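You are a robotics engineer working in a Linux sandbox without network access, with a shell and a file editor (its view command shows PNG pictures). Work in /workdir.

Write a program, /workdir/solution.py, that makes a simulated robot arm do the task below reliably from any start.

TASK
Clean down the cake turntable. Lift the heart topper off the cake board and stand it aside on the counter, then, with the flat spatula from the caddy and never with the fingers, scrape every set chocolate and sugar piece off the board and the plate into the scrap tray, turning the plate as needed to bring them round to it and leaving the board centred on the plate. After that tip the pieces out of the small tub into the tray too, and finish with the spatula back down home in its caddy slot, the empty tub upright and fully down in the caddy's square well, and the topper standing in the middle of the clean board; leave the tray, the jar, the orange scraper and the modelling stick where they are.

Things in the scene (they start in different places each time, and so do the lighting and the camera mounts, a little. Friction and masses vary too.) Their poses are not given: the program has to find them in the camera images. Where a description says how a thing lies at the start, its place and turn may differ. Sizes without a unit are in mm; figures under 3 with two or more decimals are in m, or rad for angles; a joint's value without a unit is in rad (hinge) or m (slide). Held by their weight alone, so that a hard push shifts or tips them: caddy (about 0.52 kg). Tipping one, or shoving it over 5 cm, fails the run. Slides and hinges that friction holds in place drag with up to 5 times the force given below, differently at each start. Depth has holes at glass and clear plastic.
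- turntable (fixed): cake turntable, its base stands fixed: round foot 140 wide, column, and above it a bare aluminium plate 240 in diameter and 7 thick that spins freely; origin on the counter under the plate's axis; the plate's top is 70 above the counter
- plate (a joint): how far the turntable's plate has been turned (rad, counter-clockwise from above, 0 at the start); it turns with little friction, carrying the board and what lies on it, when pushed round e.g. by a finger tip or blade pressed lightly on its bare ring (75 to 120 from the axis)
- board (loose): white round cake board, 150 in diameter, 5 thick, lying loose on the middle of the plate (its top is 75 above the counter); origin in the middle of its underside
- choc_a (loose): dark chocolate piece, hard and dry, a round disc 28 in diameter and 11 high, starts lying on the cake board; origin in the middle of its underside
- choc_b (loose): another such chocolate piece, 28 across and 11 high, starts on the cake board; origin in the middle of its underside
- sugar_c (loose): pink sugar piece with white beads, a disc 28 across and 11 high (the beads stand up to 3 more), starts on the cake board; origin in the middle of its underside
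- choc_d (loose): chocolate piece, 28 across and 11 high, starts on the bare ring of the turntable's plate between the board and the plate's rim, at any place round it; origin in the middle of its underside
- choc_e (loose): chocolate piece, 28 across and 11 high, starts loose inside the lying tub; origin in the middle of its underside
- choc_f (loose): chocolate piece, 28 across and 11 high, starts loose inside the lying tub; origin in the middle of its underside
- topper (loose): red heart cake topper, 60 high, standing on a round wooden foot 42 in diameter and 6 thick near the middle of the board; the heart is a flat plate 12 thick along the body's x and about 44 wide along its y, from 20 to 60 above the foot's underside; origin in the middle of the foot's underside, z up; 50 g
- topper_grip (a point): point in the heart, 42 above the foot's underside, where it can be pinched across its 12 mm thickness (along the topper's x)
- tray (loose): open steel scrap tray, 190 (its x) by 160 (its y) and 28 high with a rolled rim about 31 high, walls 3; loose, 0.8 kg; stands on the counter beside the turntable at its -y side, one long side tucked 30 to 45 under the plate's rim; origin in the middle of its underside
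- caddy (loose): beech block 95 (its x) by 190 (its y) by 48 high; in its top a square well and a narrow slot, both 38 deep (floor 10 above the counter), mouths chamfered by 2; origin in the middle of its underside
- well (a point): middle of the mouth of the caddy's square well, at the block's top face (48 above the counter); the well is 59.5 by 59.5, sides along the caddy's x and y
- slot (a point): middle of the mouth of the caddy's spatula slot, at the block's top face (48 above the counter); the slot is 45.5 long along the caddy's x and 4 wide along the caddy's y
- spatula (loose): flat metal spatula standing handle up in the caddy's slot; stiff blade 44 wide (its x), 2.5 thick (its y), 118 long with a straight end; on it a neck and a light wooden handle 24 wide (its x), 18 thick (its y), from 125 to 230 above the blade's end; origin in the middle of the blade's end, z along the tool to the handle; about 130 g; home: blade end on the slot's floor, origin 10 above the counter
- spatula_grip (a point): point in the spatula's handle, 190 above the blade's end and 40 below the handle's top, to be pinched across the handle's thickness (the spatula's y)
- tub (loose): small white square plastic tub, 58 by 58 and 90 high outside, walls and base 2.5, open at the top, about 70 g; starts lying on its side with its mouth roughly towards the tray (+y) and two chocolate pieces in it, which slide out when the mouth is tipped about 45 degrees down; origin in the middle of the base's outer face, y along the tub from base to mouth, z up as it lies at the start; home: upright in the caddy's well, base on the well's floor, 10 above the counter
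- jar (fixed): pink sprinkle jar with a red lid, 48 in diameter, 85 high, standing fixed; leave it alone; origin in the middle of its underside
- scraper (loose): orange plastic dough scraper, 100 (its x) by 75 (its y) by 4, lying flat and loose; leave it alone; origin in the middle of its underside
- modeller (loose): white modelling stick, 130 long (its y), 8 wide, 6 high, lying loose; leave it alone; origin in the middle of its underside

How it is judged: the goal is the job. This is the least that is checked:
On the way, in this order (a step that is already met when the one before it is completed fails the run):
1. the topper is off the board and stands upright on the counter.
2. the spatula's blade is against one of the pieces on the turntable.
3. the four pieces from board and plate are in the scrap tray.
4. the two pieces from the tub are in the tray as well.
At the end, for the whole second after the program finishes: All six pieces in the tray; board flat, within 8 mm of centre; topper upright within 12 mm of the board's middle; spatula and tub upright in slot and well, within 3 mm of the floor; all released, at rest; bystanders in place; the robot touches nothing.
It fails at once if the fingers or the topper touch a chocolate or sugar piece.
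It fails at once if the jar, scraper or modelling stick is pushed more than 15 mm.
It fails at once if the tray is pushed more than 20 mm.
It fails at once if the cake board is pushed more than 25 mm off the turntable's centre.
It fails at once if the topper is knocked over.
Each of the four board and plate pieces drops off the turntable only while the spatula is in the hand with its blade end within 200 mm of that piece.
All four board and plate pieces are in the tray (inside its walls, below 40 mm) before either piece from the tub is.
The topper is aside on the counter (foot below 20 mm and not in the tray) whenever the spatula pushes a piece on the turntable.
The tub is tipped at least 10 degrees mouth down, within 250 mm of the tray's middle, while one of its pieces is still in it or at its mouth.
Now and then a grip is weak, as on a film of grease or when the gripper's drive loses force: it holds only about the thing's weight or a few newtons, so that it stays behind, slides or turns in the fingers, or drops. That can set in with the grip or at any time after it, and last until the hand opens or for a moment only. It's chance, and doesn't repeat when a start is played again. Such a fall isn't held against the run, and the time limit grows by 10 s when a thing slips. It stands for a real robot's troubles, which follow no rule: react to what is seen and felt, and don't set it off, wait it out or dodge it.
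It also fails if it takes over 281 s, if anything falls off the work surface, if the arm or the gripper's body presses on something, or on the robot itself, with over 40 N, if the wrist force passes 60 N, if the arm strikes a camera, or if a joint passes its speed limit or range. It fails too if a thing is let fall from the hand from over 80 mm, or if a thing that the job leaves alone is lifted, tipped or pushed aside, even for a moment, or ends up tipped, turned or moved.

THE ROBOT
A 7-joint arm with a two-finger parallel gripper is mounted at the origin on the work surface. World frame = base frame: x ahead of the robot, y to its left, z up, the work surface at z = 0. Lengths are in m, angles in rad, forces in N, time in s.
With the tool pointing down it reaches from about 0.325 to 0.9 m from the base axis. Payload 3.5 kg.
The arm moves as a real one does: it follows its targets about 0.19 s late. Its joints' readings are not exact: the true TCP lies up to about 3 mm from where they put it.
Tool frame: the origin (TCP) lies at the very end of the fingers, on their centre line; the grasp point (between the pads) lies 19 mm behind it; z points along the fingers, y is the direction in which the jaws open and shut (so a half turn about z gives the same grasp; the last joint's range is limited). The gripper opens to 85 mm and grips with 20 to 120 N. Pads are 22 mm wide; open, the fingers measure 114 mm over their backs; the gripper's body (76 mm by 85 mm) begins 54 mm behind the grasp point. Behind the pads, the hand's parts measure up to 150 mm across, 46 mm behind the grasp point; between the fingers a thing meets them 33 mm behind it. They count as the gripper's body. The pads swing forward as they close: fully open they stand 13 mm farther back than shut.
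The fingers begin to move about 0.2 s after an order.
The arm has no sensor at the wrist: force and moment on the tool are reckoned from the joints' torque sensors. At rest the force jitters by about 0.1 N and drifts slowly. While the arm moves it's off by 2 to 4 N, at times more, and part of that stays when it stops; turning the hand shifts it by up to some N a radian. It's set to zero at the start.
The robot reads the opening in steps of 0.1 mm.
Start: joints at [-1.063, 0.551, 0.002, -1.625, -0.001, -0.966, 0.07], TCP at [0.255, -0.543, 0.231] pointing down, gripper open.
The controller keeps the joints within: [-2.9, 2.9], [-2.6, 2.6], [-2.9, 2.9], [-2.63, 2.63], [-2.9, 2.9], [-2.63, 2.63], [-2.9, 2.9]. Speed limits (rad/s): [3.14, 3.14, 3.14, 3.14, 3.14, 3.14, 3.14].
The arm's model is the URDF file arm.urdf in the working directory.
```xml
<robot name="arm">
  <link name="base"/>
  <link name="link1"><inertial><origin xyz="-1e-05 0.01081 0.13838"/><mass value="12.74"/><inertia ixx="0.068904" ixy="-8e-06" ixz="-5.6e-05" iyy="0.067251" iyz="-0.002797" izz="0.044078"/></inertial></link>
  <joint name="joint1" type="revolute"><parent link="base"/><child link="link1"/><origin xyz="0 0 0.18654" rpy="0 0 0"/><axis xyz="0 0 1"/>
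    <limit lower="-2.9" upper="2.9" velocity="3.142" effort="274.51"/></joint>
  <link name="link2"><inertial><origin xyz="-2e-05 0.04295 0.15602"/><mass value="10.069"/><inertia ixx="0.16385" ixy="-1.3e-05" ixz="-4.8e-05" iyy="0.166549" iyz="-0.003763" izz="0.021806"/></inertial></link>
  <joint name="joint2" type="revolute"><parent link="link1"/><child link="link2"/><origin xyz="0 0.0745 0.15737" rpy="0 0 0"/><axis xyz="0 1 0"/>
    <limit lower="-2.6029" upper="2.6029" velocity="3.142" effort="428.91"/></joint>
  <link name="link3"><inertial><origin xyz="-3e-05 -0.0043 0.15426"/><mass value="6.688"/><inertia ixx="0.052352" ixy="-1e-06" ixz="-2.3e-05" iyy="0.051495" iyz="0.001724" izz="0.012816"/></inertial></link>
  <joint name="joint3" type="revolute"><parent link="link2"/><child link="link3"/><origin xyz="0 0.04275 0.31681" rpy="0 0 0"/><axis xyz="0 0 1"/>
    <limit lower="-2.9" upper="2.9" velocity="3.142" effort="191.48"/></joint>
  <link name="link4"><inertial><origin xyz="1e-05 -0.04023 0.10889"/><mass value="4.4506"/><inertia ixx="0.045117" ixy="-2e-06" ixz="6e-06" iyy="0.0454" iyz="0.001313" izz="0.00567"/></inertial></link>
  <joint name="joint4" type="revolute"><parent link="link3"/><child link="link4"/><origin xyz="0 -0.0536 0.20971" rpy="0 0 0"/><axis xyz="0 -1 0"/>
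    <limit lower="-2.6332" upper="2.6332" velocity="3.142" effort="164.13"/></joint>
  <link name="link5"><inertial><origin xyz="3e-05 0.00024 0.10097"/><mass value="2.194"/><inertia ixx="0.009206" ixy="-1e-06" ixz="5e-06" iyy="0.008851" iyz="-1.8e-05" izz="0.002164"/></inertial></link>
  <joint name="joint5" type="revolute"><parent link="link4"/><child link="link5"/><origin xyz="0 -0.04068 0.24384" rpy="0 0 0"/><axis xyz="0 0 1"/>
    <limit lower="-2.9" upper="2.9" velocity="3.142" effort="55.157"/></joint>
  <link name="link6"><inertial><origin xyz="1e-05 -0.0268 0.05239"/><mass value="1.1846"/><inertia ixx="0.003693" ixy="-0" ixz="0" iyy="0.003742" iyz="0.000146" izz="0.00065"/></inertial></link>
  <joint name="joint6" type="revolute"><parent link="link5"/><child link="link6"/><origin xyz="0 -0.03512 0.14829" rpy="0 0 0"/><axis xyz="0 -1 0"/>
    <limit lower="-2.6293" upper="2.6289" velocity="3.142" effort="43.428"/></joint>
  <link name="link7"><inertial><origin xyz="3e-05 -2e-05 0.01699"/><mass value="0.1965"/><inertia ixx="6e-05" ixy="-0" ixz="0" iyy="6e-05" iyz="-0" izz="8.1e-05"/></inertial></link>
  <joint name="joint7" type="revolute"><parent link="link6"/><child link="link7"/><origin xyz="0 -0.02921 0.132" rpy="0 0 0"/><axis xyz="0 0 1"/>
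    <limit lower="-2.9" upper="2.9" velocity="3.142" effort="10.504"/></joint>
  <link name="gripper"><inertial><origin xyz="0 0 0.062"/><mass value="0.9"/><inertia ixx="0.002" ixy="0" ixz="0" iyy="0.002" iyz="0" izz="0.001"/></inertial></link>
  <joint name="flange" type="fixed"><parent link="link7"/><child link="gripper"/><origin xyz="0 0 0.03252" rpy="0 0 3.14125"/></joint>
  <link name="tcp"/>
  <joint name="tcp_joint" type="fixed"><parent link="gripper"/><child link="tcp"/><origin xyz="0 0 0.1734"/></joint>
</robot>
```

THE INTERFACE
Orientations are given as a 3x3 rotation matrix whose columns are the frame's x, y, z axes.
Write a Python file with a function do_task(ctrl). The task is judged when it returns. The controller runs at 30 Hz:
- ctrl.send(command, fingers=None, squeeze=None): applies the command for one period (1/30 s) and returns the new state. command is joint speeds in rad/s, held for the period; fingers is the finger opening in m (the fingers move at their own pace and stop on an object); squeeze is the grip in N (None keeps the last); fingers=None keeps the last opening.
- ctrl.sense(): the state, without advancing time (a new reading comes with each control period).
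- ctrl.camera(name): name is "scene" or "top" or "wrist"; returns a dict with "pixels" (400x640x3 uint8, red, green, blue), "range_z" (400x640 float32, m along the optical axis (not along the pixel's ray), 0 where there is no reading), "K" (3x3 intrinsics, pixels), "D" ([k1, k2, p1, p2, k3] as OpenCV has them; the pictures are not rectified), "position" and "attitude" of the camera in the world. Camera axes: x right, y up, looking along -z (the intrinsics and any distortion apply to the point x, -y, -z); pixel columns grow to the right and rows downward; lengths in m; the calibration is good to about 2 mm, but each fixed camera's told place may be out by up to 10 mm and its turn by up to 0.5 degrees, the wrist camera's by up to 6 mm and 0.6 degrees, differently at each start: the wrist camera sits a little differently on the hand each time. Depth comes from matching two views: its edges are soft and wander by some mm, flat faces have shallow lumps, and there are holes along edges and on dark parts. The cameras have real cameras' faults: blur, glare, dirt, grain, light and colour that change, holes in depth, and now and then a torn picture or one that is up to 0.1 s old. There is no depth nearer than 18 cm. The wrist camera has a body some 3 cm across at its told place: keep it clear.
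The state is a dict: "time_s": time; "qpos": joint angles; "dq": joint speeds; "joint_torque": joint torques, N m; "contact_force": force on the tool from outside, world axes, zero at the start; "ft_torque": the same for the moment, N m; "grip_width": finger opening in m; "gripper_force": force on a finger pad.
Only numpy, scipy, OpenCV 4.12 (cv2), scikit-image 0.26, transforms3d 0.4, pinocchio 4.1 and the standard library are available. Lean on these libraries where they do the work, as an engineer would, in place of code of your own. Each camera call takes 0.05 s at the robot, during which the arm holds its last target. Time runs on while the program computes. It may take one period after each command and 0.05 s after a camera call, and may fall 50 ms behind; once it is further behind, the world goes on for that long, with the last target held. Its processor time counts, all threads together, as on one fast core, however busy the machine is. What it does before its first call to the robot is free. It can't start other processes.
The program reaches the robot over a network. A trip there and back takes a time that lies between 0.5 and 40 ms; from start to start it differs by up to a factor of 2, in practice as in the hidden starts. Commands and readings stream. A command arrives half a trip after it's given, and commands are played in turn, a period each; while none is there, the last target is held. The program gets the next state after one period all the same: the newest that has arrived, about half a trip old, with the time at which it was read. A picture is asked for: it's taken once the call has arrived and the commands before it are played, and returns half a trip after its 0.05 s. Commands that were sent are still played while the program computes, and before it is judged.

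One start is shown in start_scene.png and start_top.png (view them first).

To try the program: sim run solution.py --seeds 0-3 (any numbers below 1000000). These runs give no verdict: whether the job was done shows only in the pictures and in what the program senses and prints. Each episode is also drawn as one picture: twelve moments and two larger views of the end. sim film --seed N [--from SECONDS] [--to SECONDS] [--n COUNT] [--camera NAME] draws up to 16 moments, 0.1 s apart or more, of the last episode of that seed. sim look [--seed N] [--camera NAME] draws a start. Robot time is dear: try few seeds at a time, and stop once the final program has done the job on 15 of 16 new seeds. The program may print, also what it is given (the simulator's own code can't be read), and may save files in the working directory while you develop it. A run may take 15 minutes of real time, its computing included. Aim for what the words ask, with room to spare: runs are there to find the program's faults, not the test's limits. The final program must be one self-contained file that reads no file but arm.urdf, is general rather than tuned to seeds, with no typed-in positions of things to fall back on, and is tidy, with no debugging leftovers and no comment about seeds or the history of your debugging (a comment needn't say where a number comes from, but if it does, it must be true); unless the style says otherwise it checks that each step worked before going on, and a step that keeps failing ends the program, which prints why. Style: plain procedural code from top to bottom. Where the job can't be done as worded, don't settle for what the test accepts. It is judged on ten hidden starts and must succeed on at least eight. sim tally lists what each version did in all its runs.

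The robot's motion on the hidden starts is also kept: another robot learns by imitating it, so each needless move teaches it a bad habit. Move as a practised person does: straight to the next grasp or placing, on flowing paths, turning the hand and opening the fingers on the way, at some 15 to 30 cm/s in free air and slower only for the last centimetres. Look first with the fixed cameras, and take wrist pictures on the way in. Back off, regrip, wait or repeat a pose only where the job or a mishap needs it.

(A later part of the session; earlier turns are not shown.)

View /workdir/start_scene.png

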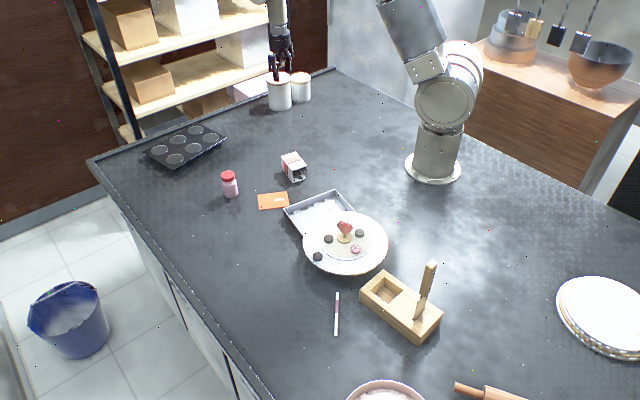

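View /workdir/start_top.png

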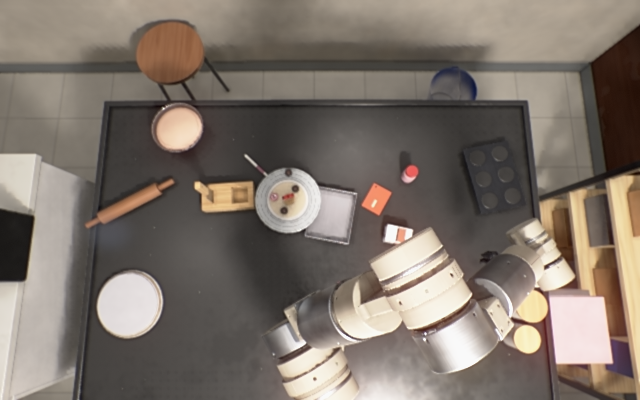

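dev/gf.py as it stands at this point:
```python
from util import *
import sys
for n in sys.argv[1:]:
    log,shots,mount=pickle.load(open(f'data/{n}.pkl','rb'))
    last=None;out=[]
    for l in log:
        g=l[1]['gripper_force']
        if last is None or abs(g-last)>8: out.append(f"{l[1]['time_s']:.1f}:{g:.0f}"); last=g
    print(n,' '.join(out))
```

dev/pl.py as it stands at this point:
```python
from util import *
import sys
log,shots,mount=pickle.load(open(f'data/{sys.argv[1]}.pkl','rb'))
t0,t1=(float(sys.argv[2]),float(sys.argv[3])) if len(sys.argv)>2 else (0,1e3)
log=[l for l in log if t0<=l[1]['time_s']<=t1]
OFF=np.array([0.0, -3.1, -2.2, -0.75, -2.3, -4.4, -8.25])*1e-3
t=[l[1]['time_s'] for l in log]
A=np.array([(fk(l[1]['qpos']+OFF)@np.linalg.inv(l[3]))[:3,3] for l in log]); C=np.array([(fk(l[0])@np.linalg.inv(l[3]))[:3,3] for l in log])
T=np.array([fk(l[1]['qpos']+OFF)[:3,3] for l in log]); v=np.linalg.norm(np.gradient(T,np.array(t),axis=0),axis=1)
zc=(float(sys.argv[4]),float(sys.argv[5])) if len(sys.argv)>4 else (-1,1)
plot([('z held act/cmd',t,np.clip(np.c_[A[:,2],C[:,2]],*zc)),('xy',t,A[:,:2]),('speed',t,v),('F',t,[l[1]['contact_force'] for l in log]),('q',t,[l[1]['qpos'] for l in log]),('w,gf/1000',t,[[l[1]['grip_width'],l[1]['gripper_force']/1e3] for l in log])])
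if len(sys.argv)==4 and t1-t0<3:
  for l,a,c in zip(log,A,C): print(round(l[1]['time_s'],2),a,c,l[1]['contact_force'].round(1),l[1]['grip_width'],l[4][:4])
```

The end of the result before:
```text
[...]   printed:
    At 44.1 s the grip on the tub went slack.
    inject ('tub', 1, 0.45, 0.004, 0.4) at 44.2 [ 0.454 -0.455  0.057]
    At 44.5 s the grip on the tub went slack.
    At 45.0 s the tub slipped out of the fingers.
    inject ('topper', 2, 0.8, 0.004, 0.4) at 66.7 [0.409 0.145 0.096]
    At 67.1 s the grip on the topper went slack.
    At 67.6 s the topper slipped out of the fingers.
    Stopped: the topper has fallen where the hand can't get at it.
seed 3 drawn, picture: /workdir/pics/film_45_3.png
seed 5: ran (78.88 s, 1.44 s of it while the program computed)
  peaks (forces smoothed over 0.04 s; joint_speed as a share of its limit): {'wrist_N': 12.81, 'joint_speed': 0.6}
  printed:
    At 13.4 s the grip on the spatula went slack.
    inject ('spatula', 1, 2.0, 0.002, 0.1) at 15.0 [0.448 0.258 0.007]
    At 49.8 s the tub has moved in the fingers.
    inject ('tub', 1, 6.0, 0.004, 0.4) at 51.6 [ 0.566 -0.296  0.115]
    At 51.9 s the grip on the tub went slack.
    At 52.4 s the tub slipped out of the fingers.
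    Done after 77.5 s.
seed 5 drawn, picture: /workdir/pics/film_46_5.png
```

```bash
cd /workdir && python3 dev/gf.py i2 i3 i5; python3 dev/pl.py i2 4 40; sim film --seed 2 --from 19 --to 36 --n 16;  sim film --seed 3 --from 66 --to 72 --n 8
```

View /workdir/pics/p.png

View /workdir/pics/film_45_3.png

```text
i2 0.6:0 5.4:28 5.9:0 6.4:11 6.9:2 10.5:27 11.8:11 12.0:32 14.0:0 18.0:67 18.0:97 19.6:0 23.8:54 23.8:98 28.9:0 32.5:68 32.5:98 55.1:0 60.4:53 69.8:0 74.0:26 75.2:13 75.3:4 75.4:32 77.1:0
i3 0.6:0 5.7:28 8.7:0 12.8:67 12.8:97 37.6:0 43.5:54 43.9:41 44.0:12 44.0:58 44.4:0 49.5:54 61.0:0 65.8:8 65.8:25 67.0:0
i5 0.6:0 6.0:27 9.2:0 12.8:67 12.8:97 13.3:40 13.3:22 15.2:0 15.3:98 15.6:0 16.4:99 40.5:0 45.4:54 51.8:0 56.1:53 68.5:0 73.1:26 76.1:0
picture: /workdir/pics/part_3_2.png
picture: /workdir/pics/part_4_3.png
```

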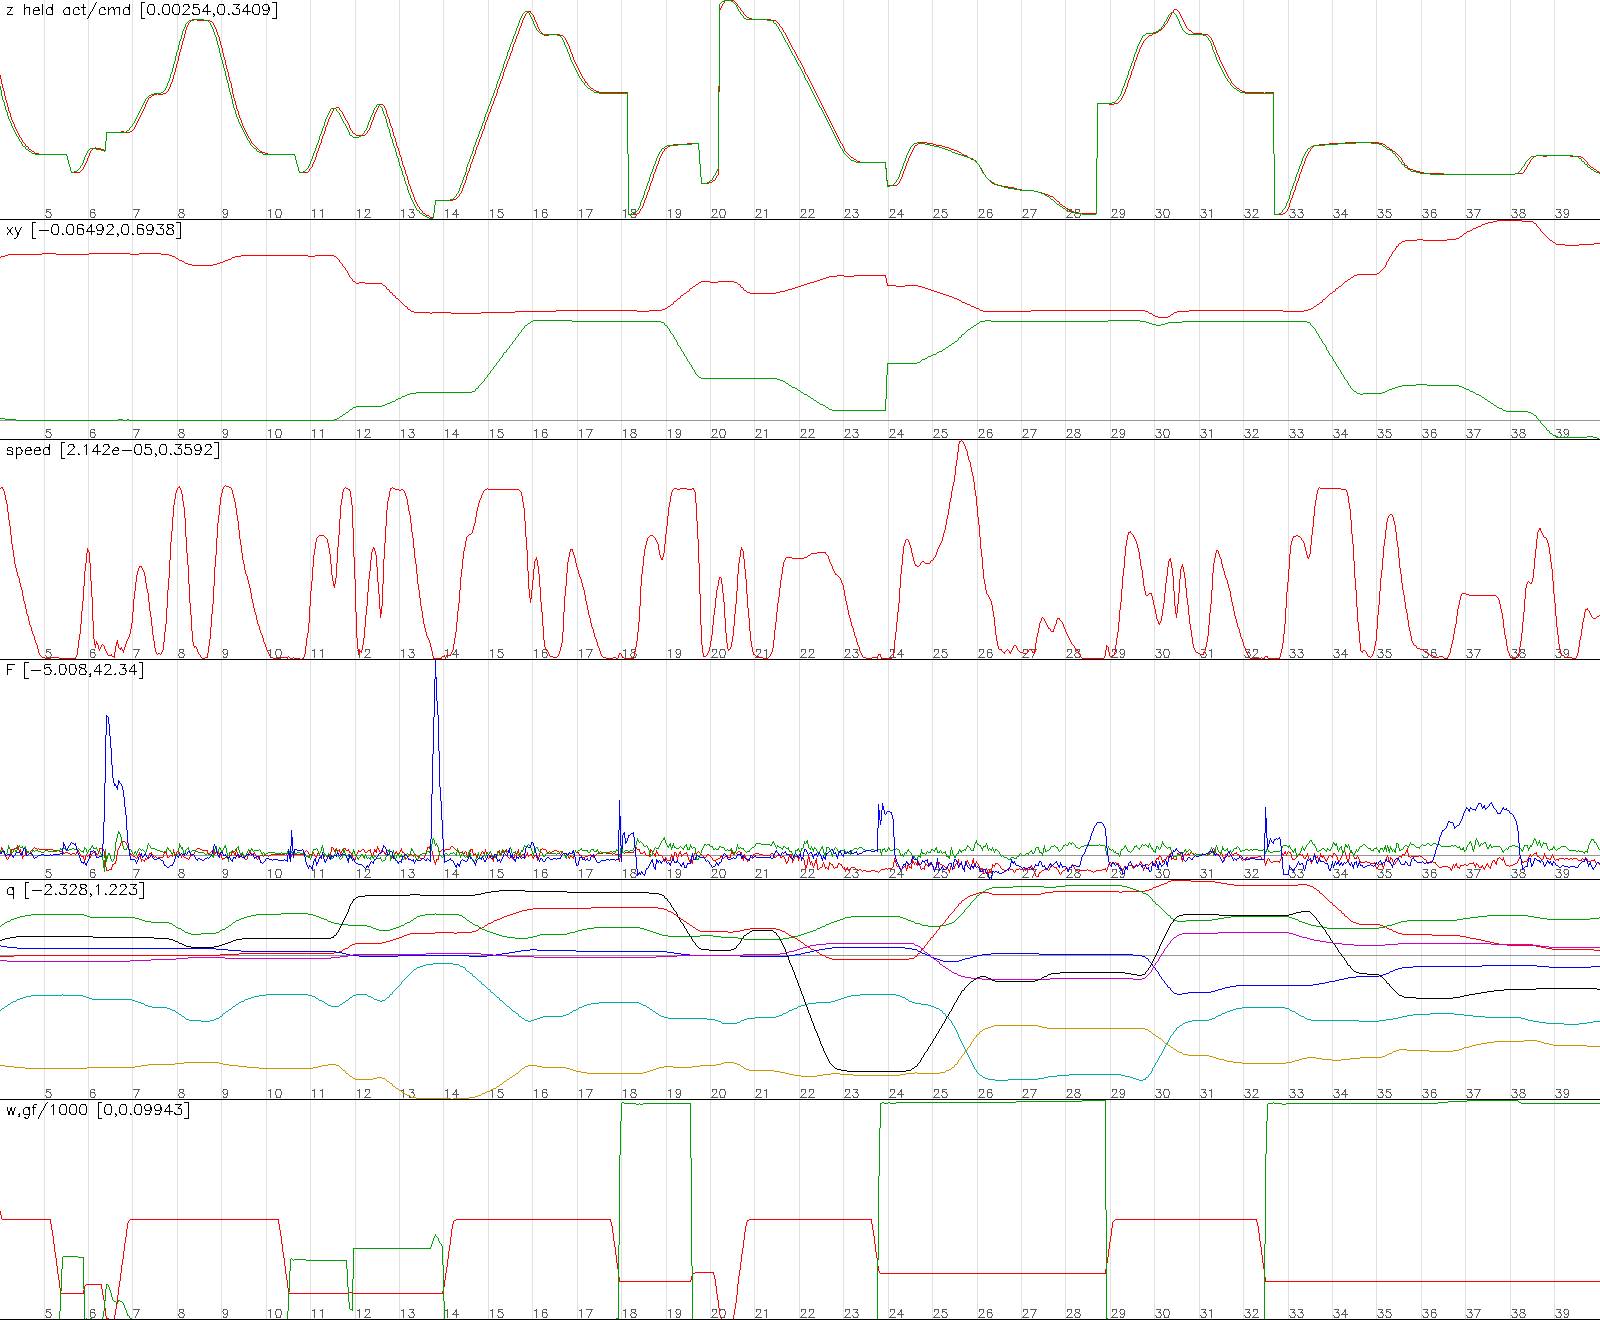

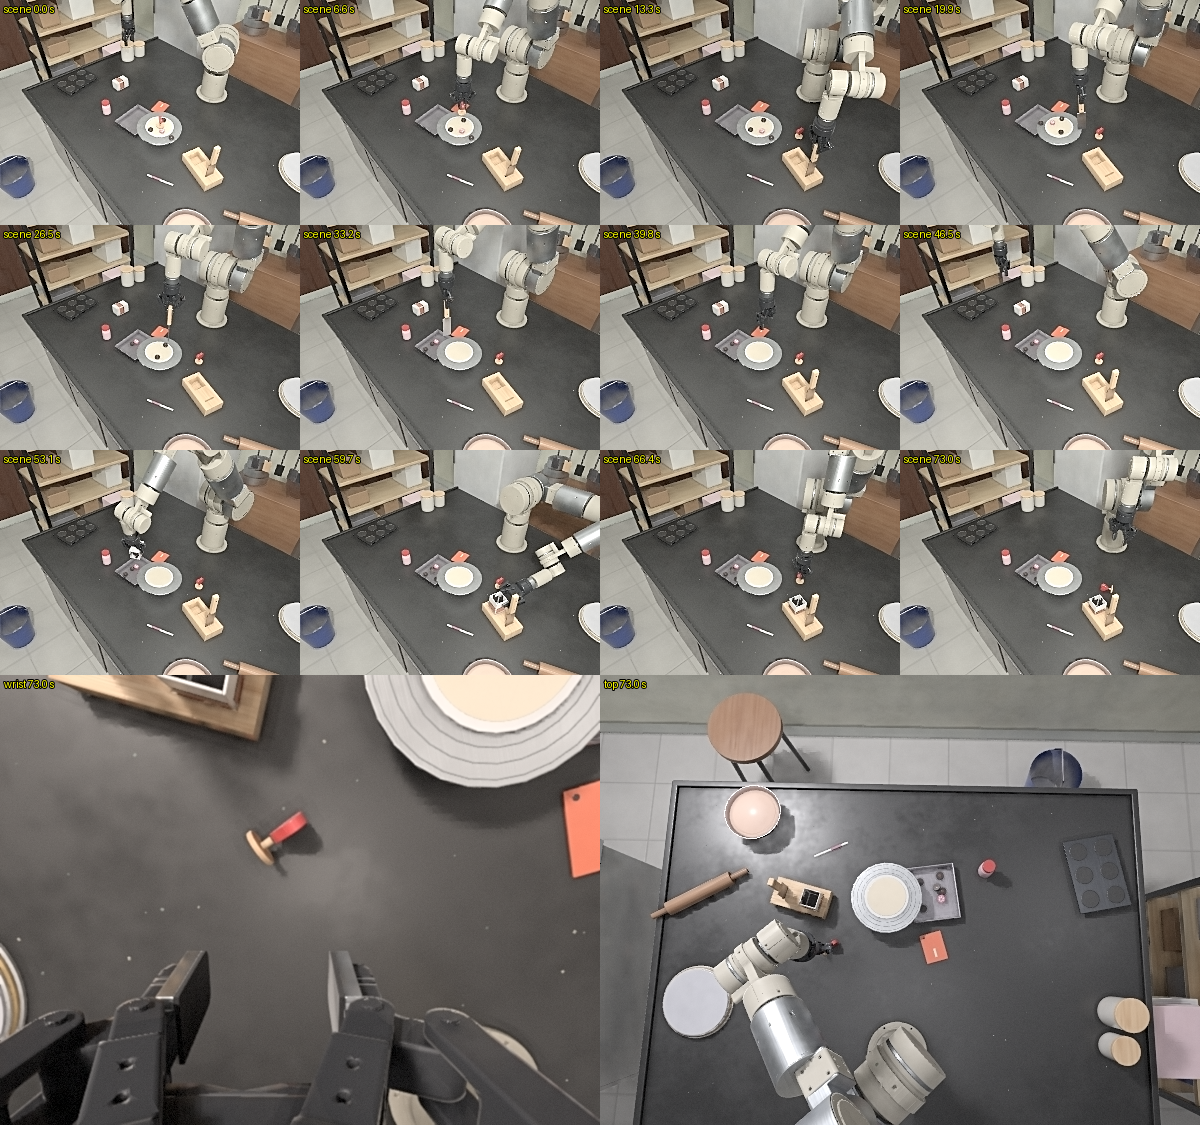

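```bash
cd /workdir && python3 dev/pl.py i2 13.4 14.0; python3 dev/pl.py i2 76.5 77.2;  python3 dev/pl.py r4 8.2 8.9; python3 dev/pl.py i5 44 54; sim film --seed 5 --from 45 --to 57 --n 16
```

View /workdir/pics/part_3_2.png

```bash
cd /workdir && cat dev/sh.py; python3 dev/sh.py i5 45 53
```

View /workdir/pics/a.png

```text
13.41 [0.3723 0.0949 0.024 ] [0.3709 0.0956 0.0163] [-0.1 -0.9 -1.1] 0.011445 ['step', 'play', 'land', 'put_topper']
13.44 [0.372 0.095 0.02 ] [0.3709 0.0956 0.0137] [-0.4 -0.1 -1. ] 0.011445 ['step', 'play', 'land', 'put_topper']
13.47 [0.3719 0.0951 0.0167] [0.3709 0.0956 0.0115] [-0.5  0.3 -1.1] 0.011445 ['step', 'play', 'land', 'put_topper']
13.51 [0.3719 0.0951 0.014 ] [0.3708 0.0956 0.0097] [-0.6  0.4 -0.6] 0.011445 ['step', 'play', 'land', 'put_topper']
13.54 [0.372  0.0952 0.0118] [0.3707 0.0956 0.0082] [-0.6  0.5 -0.7] 0.011445 ['step', 'play', 'land', 'put_topper']
13.57 [0.3719 0.0953 0.01  ] [0.3705 0.0956 0.0068] [ 0.1  0.4 -0.9] 0.011445 ['step', 'play', 'land', 'put_topper']
13.61 [0.3719 0.0954 0.0086] [0.3704 0.0956 0.0057] [ 0.6  0.5 -1. ] 0.011445 ['step', 'play', 'land', 'put_topper']
13.64 [0.3718 0.0954 0.0073] [0.3703 0.0956 0.0047] [ 1.7  1.  -0.6] 0.011445 ['step', 'play', 'land', 'put_topper']
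13.68 [0.3717 0.0955 0.0063] [0.3702 0.0956 0.0039] [ 2.1  0.8 -0.9] 0.011445 ['step', 'play', 'land', 'put_topper']
13.71 [0.3716 0.0955 0.0053] [0.3701 0.0956 0.0032] [ 1.2  0.3 -1.3] 0.011445 ['step', 'play', 'land', 'put_topper']
13.74 [0.3717 0.0954 0.0047] [0.37   0.0956 0.0025] [ 1.   3.2 18.2] 0.011445 ['step', 'play', 'land', 'put_topper']
13.78 [0.3717 0.0954 0.0046] [0.37   0.0955 0.0047] [-0.5  3.7 25.9] 0.011445 ['step', 'halt', 'play', 'land']
13.81 [0.3722 0.095  0.0317] [0.3705 0.0951 0.0318] [-2.   2.3 42.3] 0.011445 ['step', 'pause', 'release', 'put_topper']
13.84 [0.3722 0.095  0.0318] [0.3705 0.0951 0.0318] [-0.8  2.7 35.1] 0.011445 ['step', 'pause', 'release', 'put_topper']
13.88 [0.3722 0.095  0.0318] [0.3705 0.0951 0.0318] [-0.7  1.8 29. ] 0.011445 ['step', 'pause', 'release', 'put_topper']
13.91 [0.3722 0.095  0.0318] [0.3705 0.0951 0.0318] [ 0.8  0.2 16.4] 0.011445 ['step', 'pause', 'release', 'put_topper']
13.94 [0.3722 0.095  0.0318] [0.3705 0.0951 0.0318] [ 1.1 -0.1 10.5] 0.011445 ['step', 'pause', 'release', 'put_topper']
13.97 [0.3721 0.095  0.0318] [0.3705 0.0951 0.0318] [ 1.4 -0.4  5.3] 0.011445 ['step', 'pause', 'release', 'put_topper']
76.5 [0.5711 0.0129 0.0918] [0.5731 0.0133 0.0887] [-2.5  0.  -2.4] 0.011445 ['step', 'play', 'land', 'put_topper']
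76.53 [0.5713 0.0129 0.089 ] [0.5731 0.0134 0.0866] [-2.3  0.4 -2.6] 0.011445 ['step', 'play', 'land', 'put_topper']
76.57 [0.5717 0.0129 0.087 ] [0.5731 0.0135 0.0848] [-3.   1.  -1.8] 0.011445 ['step', 'play', 'land', 'put_topper']
76.6 [0.5723 0.013  0.0856] [0.573  0.0136 0.0832] [-3.3  0.4 -0.6] 0.011445 ['step', 'play', 'land', 'put_topper']
76.63 [0.5728 0.0132 0.0844] [0.5729 0.0137 0.0819] [-3.9  0.2 -0.7] 0.011445 ['step', 'play', 'land', 'put_topper']
76.67 [0.5732 0.0132 0.0833] [0.5727 0.0138 0.0807] [-2.9  0.3 -0.4] 0.011445 ['step', 'play', 'land', 'put_topper']
76.7 [0.5734 0.0132 0.0824] [0.5724 0.0138 0.0797] [-2.8  0.9 -1.1] 0.011445 ['step', 'play', 'land', 'put_topper']
76.73 [0.5734 0.0131 0.0814] [0.5721 0.0139 0.0789] [-3.3  1.5 -1. ] 0.011445 ['step', 'play', 'land', 'put_topper']
76.77 [0.5732 0.0131 0.0806] [0.5718 0.014  0.0782] [-3.1  0.8 -0.6] 0.011445 ['step', 'play', 'land', 'put_topper']
76.8 [0.5731 0.0129 0.0799] [0.5714 0.014  0.0775] [-2.1  0.5 12.6] 0.011445 ['step', 'play', 'land', 'put_topper']
76.83 [0.5731 0.0129 0.0799] [0.5711 0.0141 0.0799] [-3.9  1.7 12.9] 0.011445 ['step', 'halt', 'play', 'land']
76.87 [0.5734 0.0126 0.107 ] [0.5714 0.0137 0.107 ] [-4.1  1.  14. ] 0.011445 ['step', 'pause', 'release', 'put_topper']
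76.9 [0.5734 0.0126 0.107 ] [0.5714 0.0137 0.107 ] [-4.   0.3 15.3] 0.011445 ['step', 'pause', 'release', 'put_topper']
76.93 [0.5734 0.0126 0.107 ] [0.5714 0.0137 0.107 ] [-3.8  0.8 11.5] 0.011445 ['step', 'pause', 'release', 'put_topper']
76.97 [0.5733 0.0126 0.1071] [0.5714 0.0137 0.107 ] [-3.3  0.3  7.8] 0.011445 ['step', 'pause', 'release', 'put_topper']
77.0 [0.5733 0.0127 0.1071] [0.5714 0.0137 0.107 ] [-3.  -0.3  5.2] 0.011445 ['step', 'pause', 'release', 'put_topper']
77.03 [0.5733 0.0127 0.1072] [0.5714 0.0137 0.107 ] [-2.7  0.   3.1] 0.011445 ['step', 'pause', 'release', 'put_topper']
77.07 [0.5729 0.0129 0.107 ] [0.5714 0.0137 0.107 ] [-3.2  1.5 -0.4] 0.015042000000000002 ['step', 'pause', 'release', 'put_topper']
77.1 [0.5726 0.0131 0.1068] [0.5714 0.0137 0.107 ] [-3.7  1.  -0.8] 0.019838 ['step', 'pause', 'release', 'put_topper']
77.13 [0.5724 0.0133 0.1067] [0.5714 0.0137 0.107 ] [-3.4  0.9 -0.7] 0.024743 ['step', 'play', 'look', 'put_topper_back']
77.17 [0.5723 0.0133 0.1068] [0.5714 0.0137 0.107 ] [-3.4  0.5 -0.4] 0.029757000000000002 ['step', 'play', 'look', 'put_topper_back']
77.2 [0.5722 0.0133 0.1069] [0.5714 0.0137 0.1072] [-2.9  0.4 -0.3] 0.034771 ['step', 'play', 'look', 'put_topper_back']
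8.22 [0.3613 0.2606 0.0029] [0.3602 0.2601 0.0013] [ 5.3  1.  -0.9] 0.011663000000000001 ['play', 'land', 'put_topper', 'move_topper']
8.26 [0.3611 0.2606 0.0024] [0.36   0.2602 0.001 ] [ 5.2  0.9 -0.6] 0.011663000000000001 ['play', 'land', 'put_topper', 'move_topper']
8.29 [0.3609 0.2606 0.0019] [0.3599 0.2602 0.0007] [ 4.9  0.6 -0.4] 0.011663000000000001 ['play', 'land', 'put_topper', 'move_topper']
8.32 [0.3607 0.2607 0.0015] [0.3598 0.2603 0.0005] [ 4.5  0.8 -0.3] 0.011663000000000001 ['play', 'land', 'put_topper', 'move_topper']
8.36 [0.3606 0.2607 0.0011] [0.3598 0.2604 0.0003] [ 4.8  0.8 -0.5] 0.011663000000000001 ['play', 'land', 'put_topper', 'move_topper']
8.39 [0.3605 0.2607 0.0008] [0.3597 0.2604 0.0001] [ 4.9  0.8 -0.3] 0.011663000000000001 ['play', 'land', 'put_topper', 'move_topper']
8.43 [0.3604 0.2608 0.0006] [ 0.3597  0.2605 -0.0001] [ 4.8  0.8 -0.5] 0.011663000000000001 ['play', 'land', 'put_topper', 'move_topper']
8.46 [0.3604 0.2608 0.0004] [ 0.3597  0.2606 -0.0002] [ 4.6  0.8 -0.6] 0.011663000000000001 ['play', 'land', 'put_topper', 'move_topper']
8.49 [0.3603 0.2608 0.0002] [ 0.3597  0.2606 -0.0004] [ 4.8  0.9 -0.5] 0.011663000000000001 ['play', 'land', 'put_topper', 'move_topper']
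8.53 [ 0.3603  0.2608 -0.    ] [ 0.3597  0.2606 -0.0006] [ 4.8  0.7 -0.8] 0.011663000000000001 ['play', 'land', 'put_topper', 'move_topper']
8.56 [ 0.3603  0.2609 -0.0001] [ 0.3598  0.2607 -0.0007] [3.9 0.2 2.5] 0.011663000000000001 ['play', 'land', 'put_topper', 'move_topper']
8.59 [ 0.3604  0.2609 -0.0001] [ 0.3598  0.2607 -0.0009] [3.7 1.1 8.1] 0.011663000000000001 ['play', 'land', 'put_topper', 'move_topper']
8.62 [ 0.3604  0.2609 -0.0002] [ 0.3598  0.2607 -0.0001] [ 2.9  1.2 13.2] 0.011663000000000001 ['halt', 'play', 'land', 'put_topper']
8.66 [0.361  0.2608 0.027 ] [0.3604 0.2606 0.027 ] [ 2.8  1.1 14.5] 0.011663000000000001 ['pause', 'release', 'put_topper', 'move_topper']
8.69 [0.361  0.2608 0.027 ] [0.3604 0.2606 0.027 ] [ 3.   1.1 14.4] 0.011663000000000001 ['pause', 'release', 'put_topper', 'move_topper']
8.72 [0.361  0.2608 0.027 ] [0.3604 0.2606 0.027 ] [ 2.7  1.3 14.4] 0.011663000000000001 ['pause', 'release', 'put_topper', 'move_topper']
8.76 [0.361  0.2608 0.027 ] [0.3604 0.2606 0.027 ] [ 2.8  1.1 14.1] 0.011663000000000001 ['pause', 'release', 'put_topper', 'move_topper']
8.79 [0.361  0.2608 0.027 ] [0.3604 0.2606 0.027 ] [ 3.   1.  13.1] 0.011663000000000001 ['pause', 'release', 'put_topper', 'move_topper']
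8.82 [0.361  0.2608 0.027 ] [0.3604 0.2606 0.027 ] [ 3.1  1.  11.9] 0.011663000000000001 ['pause', 'release', 'put_topper', 'move_topper']
8.86 [0.3608 0.2608 0.0268] [0.3604 0.2606 0.027 ] [ 4.7 -0.2 -0.2] 0.015151000000000001 ['pause', 'release', 'put_topper', 'move_topper']
8.89 [0.3606 0.2606 0.0265] [0.3604 0.2606 0.027 ] [ 5.1  0.3 -0.1] 0.020056 ['pause', 'release', 'put_topper', 'move_topper']
picture: /workdir/pics/part_5_5.png
```

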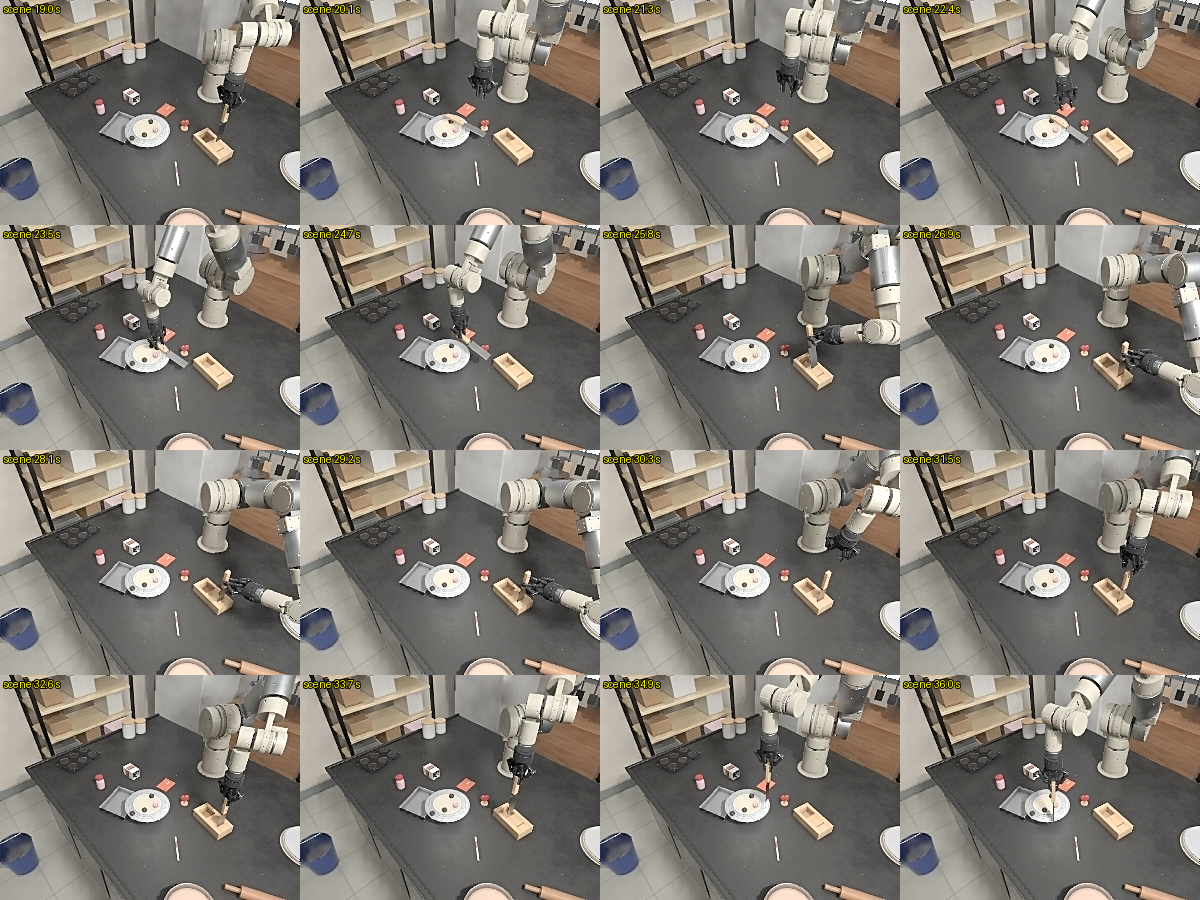

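```text
from util import *
import sys
log,shots,mount=pickle.load(open(f'data/{sys.argv[1]}.pkl','rb'))
t0,t1=(float(sys.argv[2]),float(sys.argv[3])) if len(sys.argv)>2 else (1,1e3)
ims=[]
for n,c,s,held,g,w,who in shots:
    if not t0<=s['time_s']<=t1 or (n!='wrist' and len(sys.argv)<5): continue
    P,ok=cloud(c); z=cv2.applyColorMap(np.clip((P[...,2]+0.01)/0.16*255,0,255).astype(np.uint8),cv2.COLORMAP_TURBO)[...,::-1].copy(); z[~ok]=0
    im=c['pixels'].copy(); cv2.putText(im,f"{s['time_s']:.1f} {who}",(5,390),0,.6,(0,255,0),2); ims.append(np.hstack([im,z]))
ims=ims[:12]
if len(ims)%2: ims.append(ims[0]*0)
o=np.vstack([np.hstack(ims[i:i+2]) for i in range(0,len(ims),2)]); save('pics/a.png',cv2.resize(o,None,fx=.75,fy=.75,interpolation=cv2.INTER_AREA))
```

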